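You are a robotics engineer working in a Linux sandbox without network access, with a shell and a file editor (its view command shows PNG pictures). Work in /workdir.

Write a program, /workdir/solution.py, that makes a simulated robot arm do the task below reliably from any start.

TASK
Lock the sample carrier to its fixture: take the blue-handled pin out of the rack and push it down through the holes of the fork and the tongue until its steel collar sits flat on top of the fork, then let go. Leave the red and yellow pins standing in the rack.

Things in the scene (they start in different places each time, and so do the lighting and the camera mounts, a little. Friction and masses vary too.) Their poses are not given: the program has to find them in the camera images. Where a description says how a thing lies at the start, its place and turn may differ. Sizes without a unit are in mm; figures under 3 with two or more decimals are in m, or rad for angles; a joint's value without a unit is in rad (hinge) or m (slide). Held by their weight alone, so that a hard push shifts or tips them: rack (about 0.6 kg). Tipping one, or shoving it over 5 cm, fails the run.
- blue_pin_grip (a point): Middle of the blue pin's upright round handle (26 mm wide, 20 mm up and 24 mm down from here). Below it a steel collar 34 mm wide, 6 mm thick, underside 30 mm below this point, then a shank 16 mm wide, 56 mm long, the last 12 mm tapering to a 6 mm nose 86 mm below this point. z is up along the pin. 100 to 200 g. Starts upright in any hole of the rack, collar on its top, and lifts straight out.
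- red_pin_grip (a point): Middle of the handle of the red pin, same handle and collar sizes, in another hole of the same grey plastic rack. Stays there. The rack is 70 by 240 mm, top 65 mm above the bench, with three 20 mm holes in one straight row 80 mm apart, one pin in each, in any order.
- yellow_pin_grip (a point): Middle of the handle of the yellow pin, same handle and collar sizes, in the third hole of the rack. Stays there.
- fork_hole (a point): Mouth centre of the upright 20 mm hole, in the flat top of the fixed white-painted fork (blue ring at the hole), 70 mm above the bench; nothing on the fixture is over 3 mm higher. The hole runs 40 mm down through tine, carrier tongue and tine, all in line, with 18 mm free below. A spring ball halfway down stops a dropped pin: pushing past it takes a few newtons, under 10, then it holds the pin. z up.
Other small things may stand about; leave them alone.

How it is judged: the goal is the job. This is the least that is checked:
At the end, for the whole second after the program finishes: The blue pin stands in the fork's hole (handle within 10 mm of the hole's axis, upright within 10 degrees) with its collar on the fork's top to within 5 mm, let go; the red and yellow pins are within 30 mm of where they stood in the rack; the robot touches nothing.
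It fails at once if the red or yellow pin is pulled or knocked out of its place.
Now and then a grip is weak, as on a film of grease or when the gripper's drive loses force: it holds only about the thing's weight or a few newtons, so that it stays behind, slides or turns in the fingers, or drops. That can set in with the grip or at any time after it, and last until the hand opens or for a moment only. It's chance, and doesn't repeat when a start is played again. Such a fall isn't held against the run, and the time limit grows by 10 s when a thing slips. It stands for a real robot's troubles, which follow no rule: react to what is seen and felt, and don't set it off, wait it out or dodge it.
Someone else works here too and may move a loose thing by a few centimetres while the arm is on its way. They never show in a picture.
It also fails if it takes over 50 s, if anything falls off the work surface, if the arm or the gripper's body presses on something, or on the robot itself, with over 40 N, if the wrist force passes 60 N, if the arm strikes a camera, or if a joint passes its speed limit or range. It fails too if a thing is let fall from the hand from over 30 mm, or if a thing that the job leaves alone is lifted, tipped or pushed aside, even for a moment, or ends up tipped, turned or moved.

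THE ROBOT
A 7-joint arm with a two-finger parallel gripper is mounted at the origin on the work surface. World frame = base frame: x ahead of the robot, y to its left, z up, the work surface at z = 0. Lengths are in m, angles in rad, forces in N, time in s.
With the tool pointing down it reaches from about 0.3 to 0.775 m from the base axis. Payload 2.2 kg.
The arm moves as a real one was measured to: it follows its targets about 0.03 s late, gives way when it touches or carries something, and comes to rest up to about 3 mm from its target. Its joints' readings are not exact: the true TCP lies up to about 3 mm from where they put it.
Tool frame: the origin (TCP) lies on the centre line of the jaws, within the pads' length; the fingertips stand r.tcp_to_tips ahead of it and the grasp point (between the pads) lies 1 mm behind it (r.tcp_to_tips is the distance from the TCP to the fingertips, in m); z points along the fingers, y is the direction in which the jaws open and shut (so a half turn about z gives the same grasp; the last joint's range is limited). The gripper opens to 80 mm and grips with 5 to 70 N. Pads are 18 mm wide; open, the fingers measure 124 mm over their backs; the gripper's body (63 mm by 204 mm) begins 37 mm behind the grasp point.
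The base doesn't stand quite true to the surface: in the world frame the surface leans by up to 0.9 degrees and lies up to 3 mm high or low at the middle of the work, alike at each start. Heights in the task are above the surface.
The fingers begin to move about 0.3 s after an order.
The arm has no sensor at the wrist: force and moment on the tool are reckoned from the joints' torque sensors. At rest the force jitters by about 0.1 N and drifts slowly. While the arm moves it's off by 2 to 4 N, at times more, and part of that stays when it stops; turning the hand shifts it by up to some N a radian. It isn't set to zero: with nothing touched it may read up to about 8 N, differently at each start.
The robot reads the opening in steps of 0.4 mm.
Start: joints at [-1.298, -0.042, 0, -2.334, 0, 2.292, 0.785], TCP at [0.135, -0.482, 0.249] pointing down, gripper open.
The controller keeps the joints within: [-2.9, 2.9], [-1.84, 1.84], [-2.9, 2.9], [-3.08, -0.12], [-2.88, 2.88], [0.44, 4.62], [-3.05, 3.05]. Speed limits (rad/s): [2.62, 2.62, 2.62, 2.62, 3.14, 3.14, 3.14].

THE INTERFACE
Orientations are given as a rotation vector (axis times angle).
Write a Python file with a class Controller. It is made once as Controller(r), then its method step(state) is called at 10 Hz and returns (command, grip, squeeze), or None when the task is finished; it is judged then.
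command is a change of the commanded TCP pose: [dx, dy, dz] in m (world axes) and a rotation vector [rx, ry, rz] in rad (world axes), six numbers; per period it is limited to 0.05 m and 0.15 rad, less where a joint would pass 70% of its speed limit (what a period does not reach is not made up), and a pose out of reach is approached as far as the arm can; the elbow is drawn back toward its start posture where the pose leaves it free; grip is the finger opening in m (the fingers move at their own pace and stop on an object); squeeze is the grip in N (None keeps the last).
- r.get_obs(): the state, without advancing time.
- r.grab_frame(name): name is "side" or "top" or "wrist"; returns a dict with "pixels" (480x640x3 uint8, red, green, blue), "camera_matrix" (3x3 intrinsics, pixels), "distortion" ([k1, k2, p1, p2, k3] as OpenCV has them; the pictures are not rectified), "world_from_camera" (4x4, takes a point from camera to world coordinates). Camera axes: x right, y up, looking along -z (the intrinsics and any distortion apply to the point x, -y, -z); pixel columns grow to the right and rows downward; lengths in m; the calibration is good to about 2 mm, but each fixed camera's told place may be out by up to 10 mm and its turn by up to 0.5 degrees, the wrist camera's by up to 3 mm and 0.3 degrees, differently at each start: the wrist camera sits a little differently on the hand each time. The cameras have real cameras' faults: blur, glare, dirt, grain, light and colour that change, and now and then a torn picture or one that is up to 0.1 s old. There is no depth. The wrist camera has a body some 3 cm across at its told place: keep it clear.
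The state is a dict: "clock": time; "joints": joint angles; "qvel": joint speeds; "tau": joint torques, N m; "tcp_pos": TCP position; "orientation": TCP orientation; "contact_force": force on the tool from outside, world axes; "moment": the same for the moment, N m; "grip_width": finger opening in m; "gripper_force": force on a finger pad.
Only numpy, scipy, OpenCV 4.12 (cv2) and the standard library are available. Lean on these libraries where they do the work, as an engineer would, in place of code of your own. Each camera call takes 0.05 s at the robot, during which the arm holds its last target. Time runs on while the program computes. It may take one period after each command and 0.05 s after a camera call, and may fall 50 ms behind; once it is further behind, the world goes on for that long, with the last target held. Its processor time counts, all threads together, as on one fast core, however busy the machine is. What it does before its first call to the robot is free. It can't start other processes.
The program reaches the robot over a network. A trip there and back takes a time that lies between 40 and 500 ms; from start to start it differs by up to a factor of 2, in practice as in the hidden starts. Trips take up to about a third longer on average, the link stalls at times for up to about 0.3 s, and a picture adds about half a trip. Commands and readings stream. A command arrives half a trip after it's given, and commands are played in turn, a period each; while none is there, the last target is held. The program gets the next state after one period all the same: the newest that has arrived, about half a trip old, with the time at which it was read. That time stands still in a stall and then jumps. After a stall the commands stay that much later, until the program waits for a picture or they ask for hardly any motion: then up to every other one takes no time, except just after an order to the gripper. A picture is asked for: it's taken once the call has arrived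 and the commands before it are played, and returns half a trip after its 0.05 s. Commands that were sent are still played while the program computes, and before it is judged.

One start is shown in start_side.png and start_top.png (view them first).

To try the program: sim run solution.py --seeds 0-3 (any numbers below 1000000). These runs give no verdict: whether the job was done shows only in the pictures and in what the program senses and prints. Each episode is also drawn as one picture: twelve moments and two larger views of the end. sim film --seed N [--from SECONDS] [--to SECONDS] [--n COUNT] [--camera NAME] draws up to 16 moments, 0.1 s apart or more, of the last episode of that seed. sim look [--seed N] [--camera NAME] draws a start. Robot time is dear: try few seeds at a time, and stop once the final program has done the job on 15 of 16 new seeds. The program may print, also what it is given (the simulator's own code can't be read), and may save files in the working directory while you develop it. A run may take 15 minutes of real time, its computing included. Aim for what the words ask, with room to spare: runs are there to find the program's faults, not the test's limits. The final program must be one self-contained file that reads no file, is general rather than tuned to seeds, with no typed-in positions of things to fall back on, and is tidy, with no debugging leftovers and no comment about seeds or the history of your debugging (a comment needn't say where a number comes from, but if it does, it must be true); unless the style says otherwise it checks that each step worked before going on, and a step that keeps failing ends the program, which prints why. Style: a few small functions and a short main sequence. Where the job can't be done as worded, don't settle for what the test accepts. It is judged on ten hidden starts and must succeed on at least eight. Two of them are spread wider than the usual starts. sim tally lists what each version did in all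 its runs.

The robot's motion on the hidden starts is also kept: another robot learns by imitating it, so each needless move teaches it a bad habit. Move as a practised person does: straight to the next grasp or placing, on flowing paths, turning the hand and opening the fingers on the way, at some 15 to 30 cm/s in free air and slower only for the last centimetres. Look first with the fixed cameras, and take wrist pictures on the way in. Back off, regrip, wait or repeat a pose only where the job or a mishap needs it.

View /workdir/start_side.png

View /workdir/start_top.png

```bash
cd /workdir; ls -la; sim --help; sim run --help; sim look --help; sim film --help; nproc; python3 -c "import cv2,scipy;print(cv2.__version__,scipy.__version__)"
```

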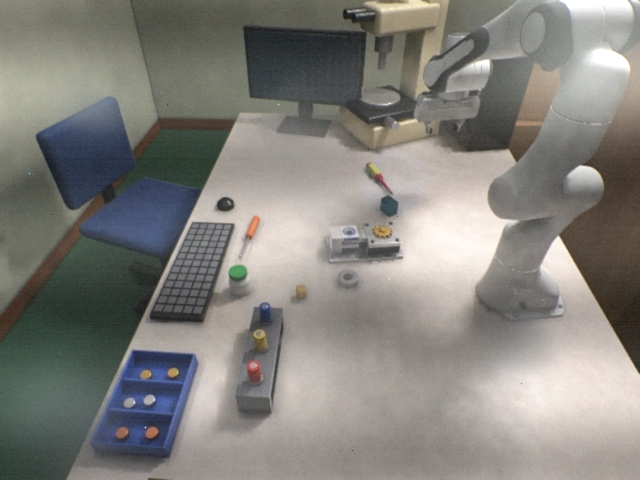

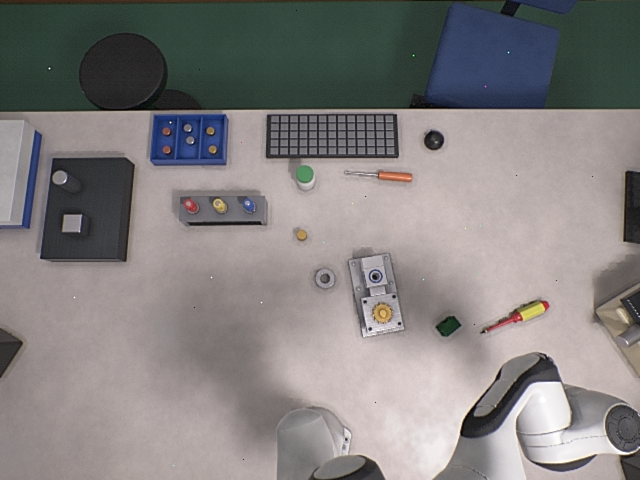

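```text
total 816
drwxr-xr-x  3 agent agent   4096 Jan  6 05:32 .
drwxr-xr-x 23 root  root    4096 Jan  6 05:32 ..
drwxr-xr-x  2 agent agent   4096 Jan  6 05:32 pics
-rw-r--r--  1 agent agent 429857 Jan  1  1970 start_side.png
-rw-r--r--  1 agent agent 390285 Jan  1  1970 start_top.png
usage: sim [-h] {run,look,film,tally} ...

positional arguments:
  {run,look,film,tally}

options:
  -h, --help            show this help message and exit
usage: sim run [-h] [--seeds SEEDS] [--film] program

positional arguments:
  program

options:
  -h, --help     show this help message and exit
  --seeds SEEDS
  --film
usage: sim look [-h] [--seed SEED] [--camera CAMERA]

options:
  -h, --help       show this help message and exit
  --seed SEED
  --camera CAMERA
usage: sim film [-h] [--seed SEED] [--from START] [--to STOP] [--n N]
                [--camera CAMERA]

options:
  -h, --help       show this help message and exit
  --seed SEED
  --from START
  --to STOP
  --n N
  --camera CAMERA
4
4.12.0 1.16.1
```

```bash
cd /workdir; for s in 0 1 2; do sim look --seed $s --camera top; done; sim look --seed 0 --camera wrist; sim look --seed 1; ls -la pics; sim tally
```

```text
picture: /workdir/pics/look_1.png
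picture: /workdir/pics/look_2.png
picture: /workdir/pics/look_3.png
picture: /workdir/pics/look_4.png
picture: /workdir/pics/look_5.png
total 1892
drwxr-xr-x 2 agent agent   4096 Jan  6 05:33 .
drwxr-xr-x 3 agent agent   4096 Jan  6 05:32 ..
-rw-r--r-- 1 agent agent 380746 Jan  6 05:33 look_1.png
-rw-r--r-- 1 agent agent 375347 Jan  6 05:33 look_2.png
-rw-r--r-- 1 agent agent 524695 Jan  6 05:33 look_3.png
-rw-r--r-- 1 agent agent 356579 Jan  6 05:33 look_4.png
-rw-r--r-- 1 agent agent 280390 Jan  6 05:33 look_5.png
no runs yet
```

```bash
cd /workdir; python3 -c "
import cv2,numpy as np
I=[cv2.imread(f'pics/look_{i}.png') for i in range(1,6)]
print([i.shape for i in I])
cv2.imwrite('m.png',np.vstack([np.hstack(I[:2]),np.hstack(I[2:4])]))"
```

View /workdir/m.png

View /workdir/pics/look_5.png

```text
[(480, 640, 3), (480, 640, 3), (480, 640, 3), (480, 640, 3), (480, 640, 3)]
```

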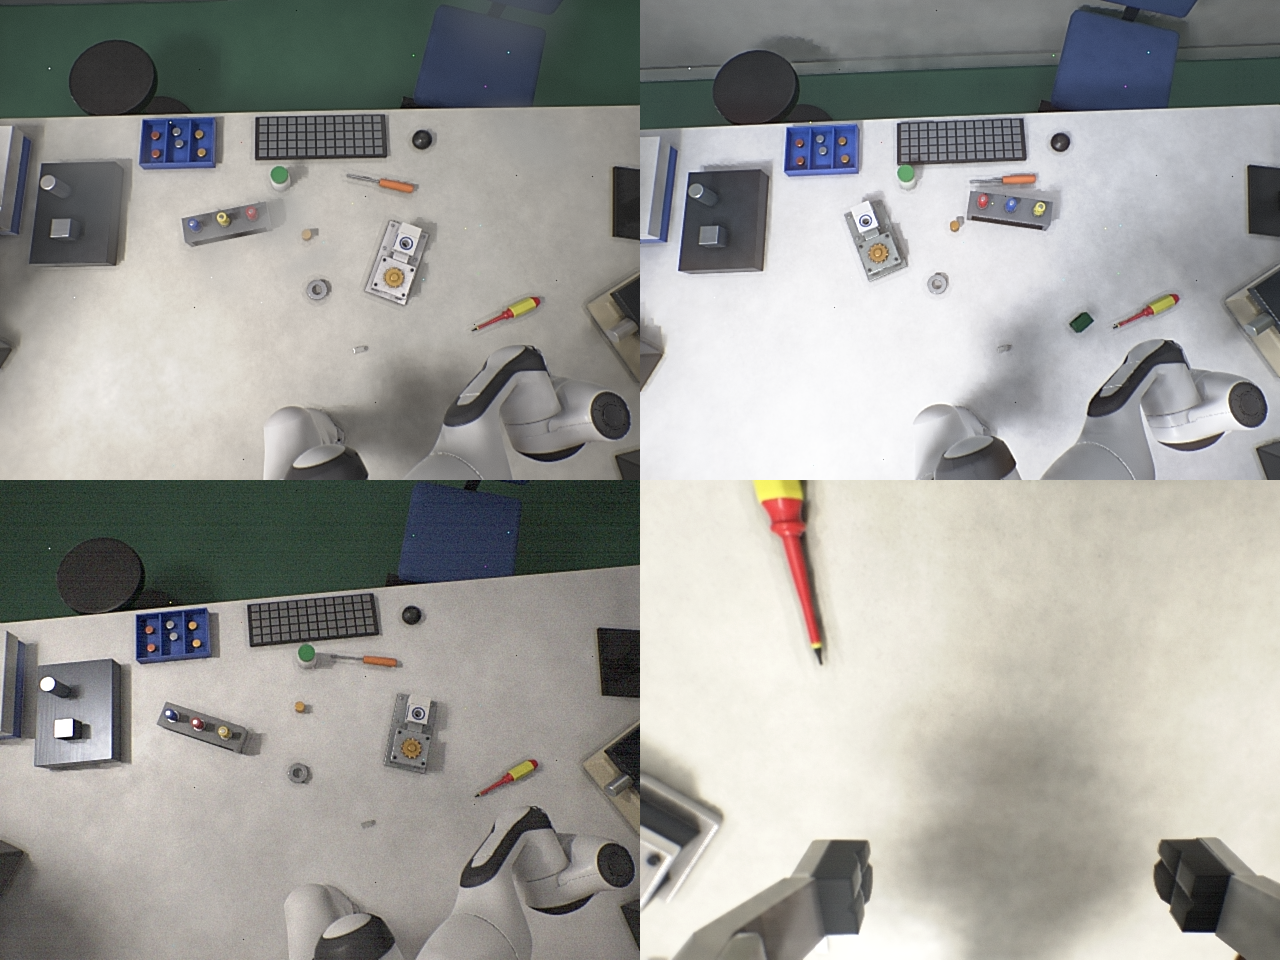

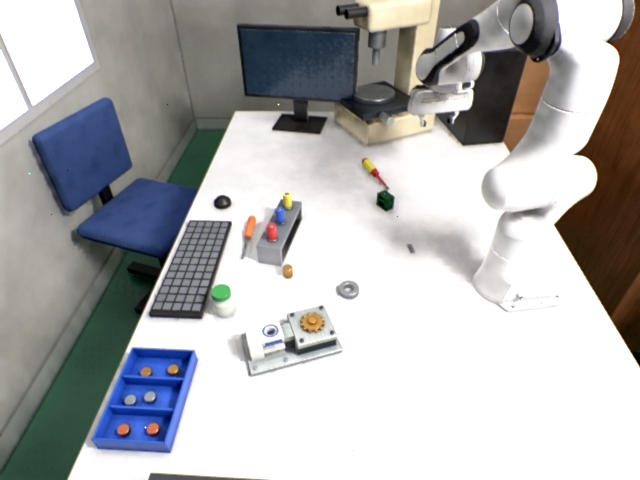

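```bash
cd /workdir; mkdir -p data; cat > cap.py <<'E'
import pickle,time,os,numpy as np
class Controller:
    def __init__(s,r):
        s.r=r
        d={'obs':r.get_obs()}
        for n in ('top','side','wrist'):
            d[n]=r.grab_frame(n); print(n,r.get_obs()['clock'])
        d['top2']=r.grab_frame('top')
        pickle.dump(d,open('/workdir/data/f_%d.pkl'%(time.time_ns()),'wb'))
        print(r.tcp_to_tips,[a for a in dir(r) if a[0]!='_'])
    def step(s,st): return None
E
time sim run cap.py --seeds 0-11; ls data; python3 -c "
import pickle,glob,numpy as np
np.set_printoptions(precision=4,suppress=True)
d=pickle.load(open(sorted(glob.glob('data/f_*'))[0],'rb'))
print(d['obs'])
for n in ('top','side','wrist'): print(n,{k:v for k,v in d[n].items() if k!='pixels'})"
```

```text
seed 0: ran (1.95 s)
  peaks (forces smoothed over 0.04 s; joint_speed as a share of its limit): {'wrist_N': 0.04, 'joint_speed': 0.0}
  printed:
    top 0.1167
    side 0.2667
    wrist 0.4583
    0.008 ['Unreachable', 'get_obs', 'grab_frame', 'tcp_to_tips']
seed 1: ran (1.87 s)
  peaks (forces smoothed over 0.04 s; joint_speed as a share of its limit): {'wrist_N': 0.04, 'joint_speed': 0.0}
  printed:
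    top 0.1083
    side 0.2417
    wrist 0.3833
    0.008 ['Unreachable', 'get_obs', 'grab_frame', 'tcp_to_tips']
seed 2: ran (1.92 s)
  peaks (forces smoothed over 0.04 s; joint_speed as a share of its limit): {'wrist_N': 0.04, 'joint_speed': 0.0}
  printed:
    top 0.2083
    side 0.35
    wrist 0.4667
    0.008 ['Unreachable', 'get_obs', 'grab_frame', 'tcp_to_tips']
seed 3: ran (1.8 s)
  peaks (forces smoothed over 0.04 s; joint_speed as a share of its limit): {'wrist_N': 0.04, 'joint_speed': 0.0}
  printed:
    top 0.1
    side 0.225
    wrist 0.3417
    0.008 ['Unreachable', 'get_obs', 'grab_frame', 'tcp_to_tips']
seed 4: ran (1.97 s)
  peaks (forces smoothed over 0.04 s; joint_speed as a share of its limit): {'wrist_N': 0.04, 'joint_speed': 0.0}
  printed:
    top 0.1333
    side 0.3083
    wrist 0.4583
    0.008 ['Unreachable', 'get_obs', 'grab_frame', 'tcp_to_tips']
seed 5: ran (2.19 s)
  peaks (forces smoothed over 0.04 s; joint_speed as a share of its limit): {'wrist_N': 0.04, 'joint_speed': 0.0}
  printed:
    top 0.1167
    side 0.4833
    wrist 0.6667
    0.008 ['Unreachable', 'get_obs', 'grab_frame', 'tcp_to_tips']
seed 6: ran (1.89 s)
  peaks (forces smoothed over 0.04 s; joint_speed as a share of its limit): {'wrist_N': 0.04, 'joint_speed': 0.0}
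  printed:
    top 0.1167
    side 0.2667
    wrist 0.4083
    0.008 ['Unreachable', 'get_obs', 'grab_frame', 'tcp_to_tips']
seed 7: ran (1.78 s)
  peaks (forces smoothed over 0.04 s; joint_speed as a share of its limit): {'wrist_N': 0.04, 'joint_speed': 0.0}
  printed:
    top 0.1083
    side 0.2167
    wrist 0.3333
    0.008 ['Unreachable', 'get_obs', 'grab_frame', 'tcp_to_tips']
seed 8: ran (1.91 s)
  peaks (forces smoothed over 0.04 s; joint_speed as a share of its limit): {'wrist_N': 0.04, 'joint_speed': 0.0}
  printed:
    top 0.125
    side 0.275
    wrist 0.425
    0.008 ['Unreachable', 'get_obs', 'grab_frame', 'tcp_to_tips']
seed 9: ran (1.95 s)
  peaks (forces smoothed over 0.04 s; joint_speed as a share of its limit): {'wrist_N': 0.04, 'joint_speed': 0.0}
  printed:
    top 0.1333
    side 0.275
    wrist 0.45
    0.008 ['Unreachable', 'get_obs', 'grab_frame', 'tcp_to_tips']
seed 10: ran (2.02 s)
  peaks (forces smoothed over 0.04 s; joint_speed as a share of its limit): {'wrist_N': 0.04, 'joint_speed': 0.0}
  printed:
    top 0.1417
    side 0.3167
    wrist 0.5
    0.008 ['Unreachable', 'get_obs', 'grab_frame', 'tcp_to_tips']
seed 11: ran (1.97 s)
  peaks (forces smoothed over 0.04 s; joint_speed as a share of its limit): {'wrist_N': 0.04, 'joint_speed': 0.0}
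  printed:
    top 0.1333
    side 0.3
    wrist 0.4583
    0.008 ['Unreachable', 'get_obs', 'grab_frame', 'tcp_to_tips']
12 run
f_1799213613977711677.pkl
f_1799213613985847299.pkl
f_1799213614180481389.pkl
f_1799213614786796002.pkl
f_1799213619296449052.pkl
f_1799213619342963912.pkl
f_1799213619430956043.pkl
f_1799213619746097022.pkl
f_1799213624459712876.pkl
f_1799213624463693902.pkl
f_1799213624534660918.pkl
f_1799213625085364008.pkl
{'clock': 0.0, 'joints': array([-1.2981, -0.0419,  0.0001, -2.336 ,  0.    ,  2.2922,  0.7854]), 'qvel': array([ 0.0013,  0.001 ,  0.0013, -0.0019,  0.0009,  0.0007,  0.0003]), 'tau': array([ -0.0983, -27.9633,  -0.1257,  22.574 ,   0.3693,   2.755 ,
         0.0864]), 'tcp_pos': array([ 0.1345, -0.4808,  0.2485]), 'orientation': array([-2.5019,  1.8981,  0.0023]), 'contact_force': array([-0.1095, -0.0208, -1.8983]), 'moment': array([ 0.027 , -0.1409, -0.0035]), 'gripper_force': 0.0, 'grip_width': 0.08058}
top {'camera_matrix': array([[433.96,   0.  , 319.92],
       [  0.  , 433.46, 238.35],
       [  0.  ,   0.  ,   1.  ]]), 'distortion': array([-0.0539,  0.0591, -0.0008,  0.0007, -0.0192]), 'world_from_camera': array([[-0.1017,  0.9699, -0.2211,  0.2644],
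       [-0.9948, -0.1014,  0.0126, -0.0248],
       [-0.0102,  0.2212,  0.9752,  1.2631],
       [ 0.    ,  0.    ,  0.    ,  1.    ]])}
side {'camera_matrix': array([[436.26,   0.  , 310.1 ],
       [  0.  , 435.13, 241.93],
       [  0.  ,   0.  ,   1.  ]]), 'distortion': array([-0.0514,  0.0538, -0.0002,  0.0007, -0.0175]), 'world_from_camera': array([[-0.9954,  0.0606, -0.0748,  0.4487],
       [-0.0962, -0.6529,  0.7513,  0.8488],
       [-0.0033,  0.755 ,  0.6557,  0.8905],
       [ 0.    ,  0.    ,  0.    ,  1.    ]])}
wrist {'camera_matrix': array([[392.68,   0.  , 327.41],
       [  0.  , 392.18, 243.48],
       [  0.  ,   0.  ,   1.  ]]), 'distortion': array([-0.0549,  0.0611, -0.    ,  0.001 , -0.0206]), 'world_from_camera': array([[-0.9631,  0.2546,  0.0874,  0.165 ],
       [-0.2692, -0.9104, -0.3142, -0.5453],
       [-0.0004, -0.3262,  0.9453,  0.3324],
       [ 0.    ,  0.    ,  0.    ,  1.    ]])}

real	0m15.631s
user	0m0.028s
sys	0m0.000s
```

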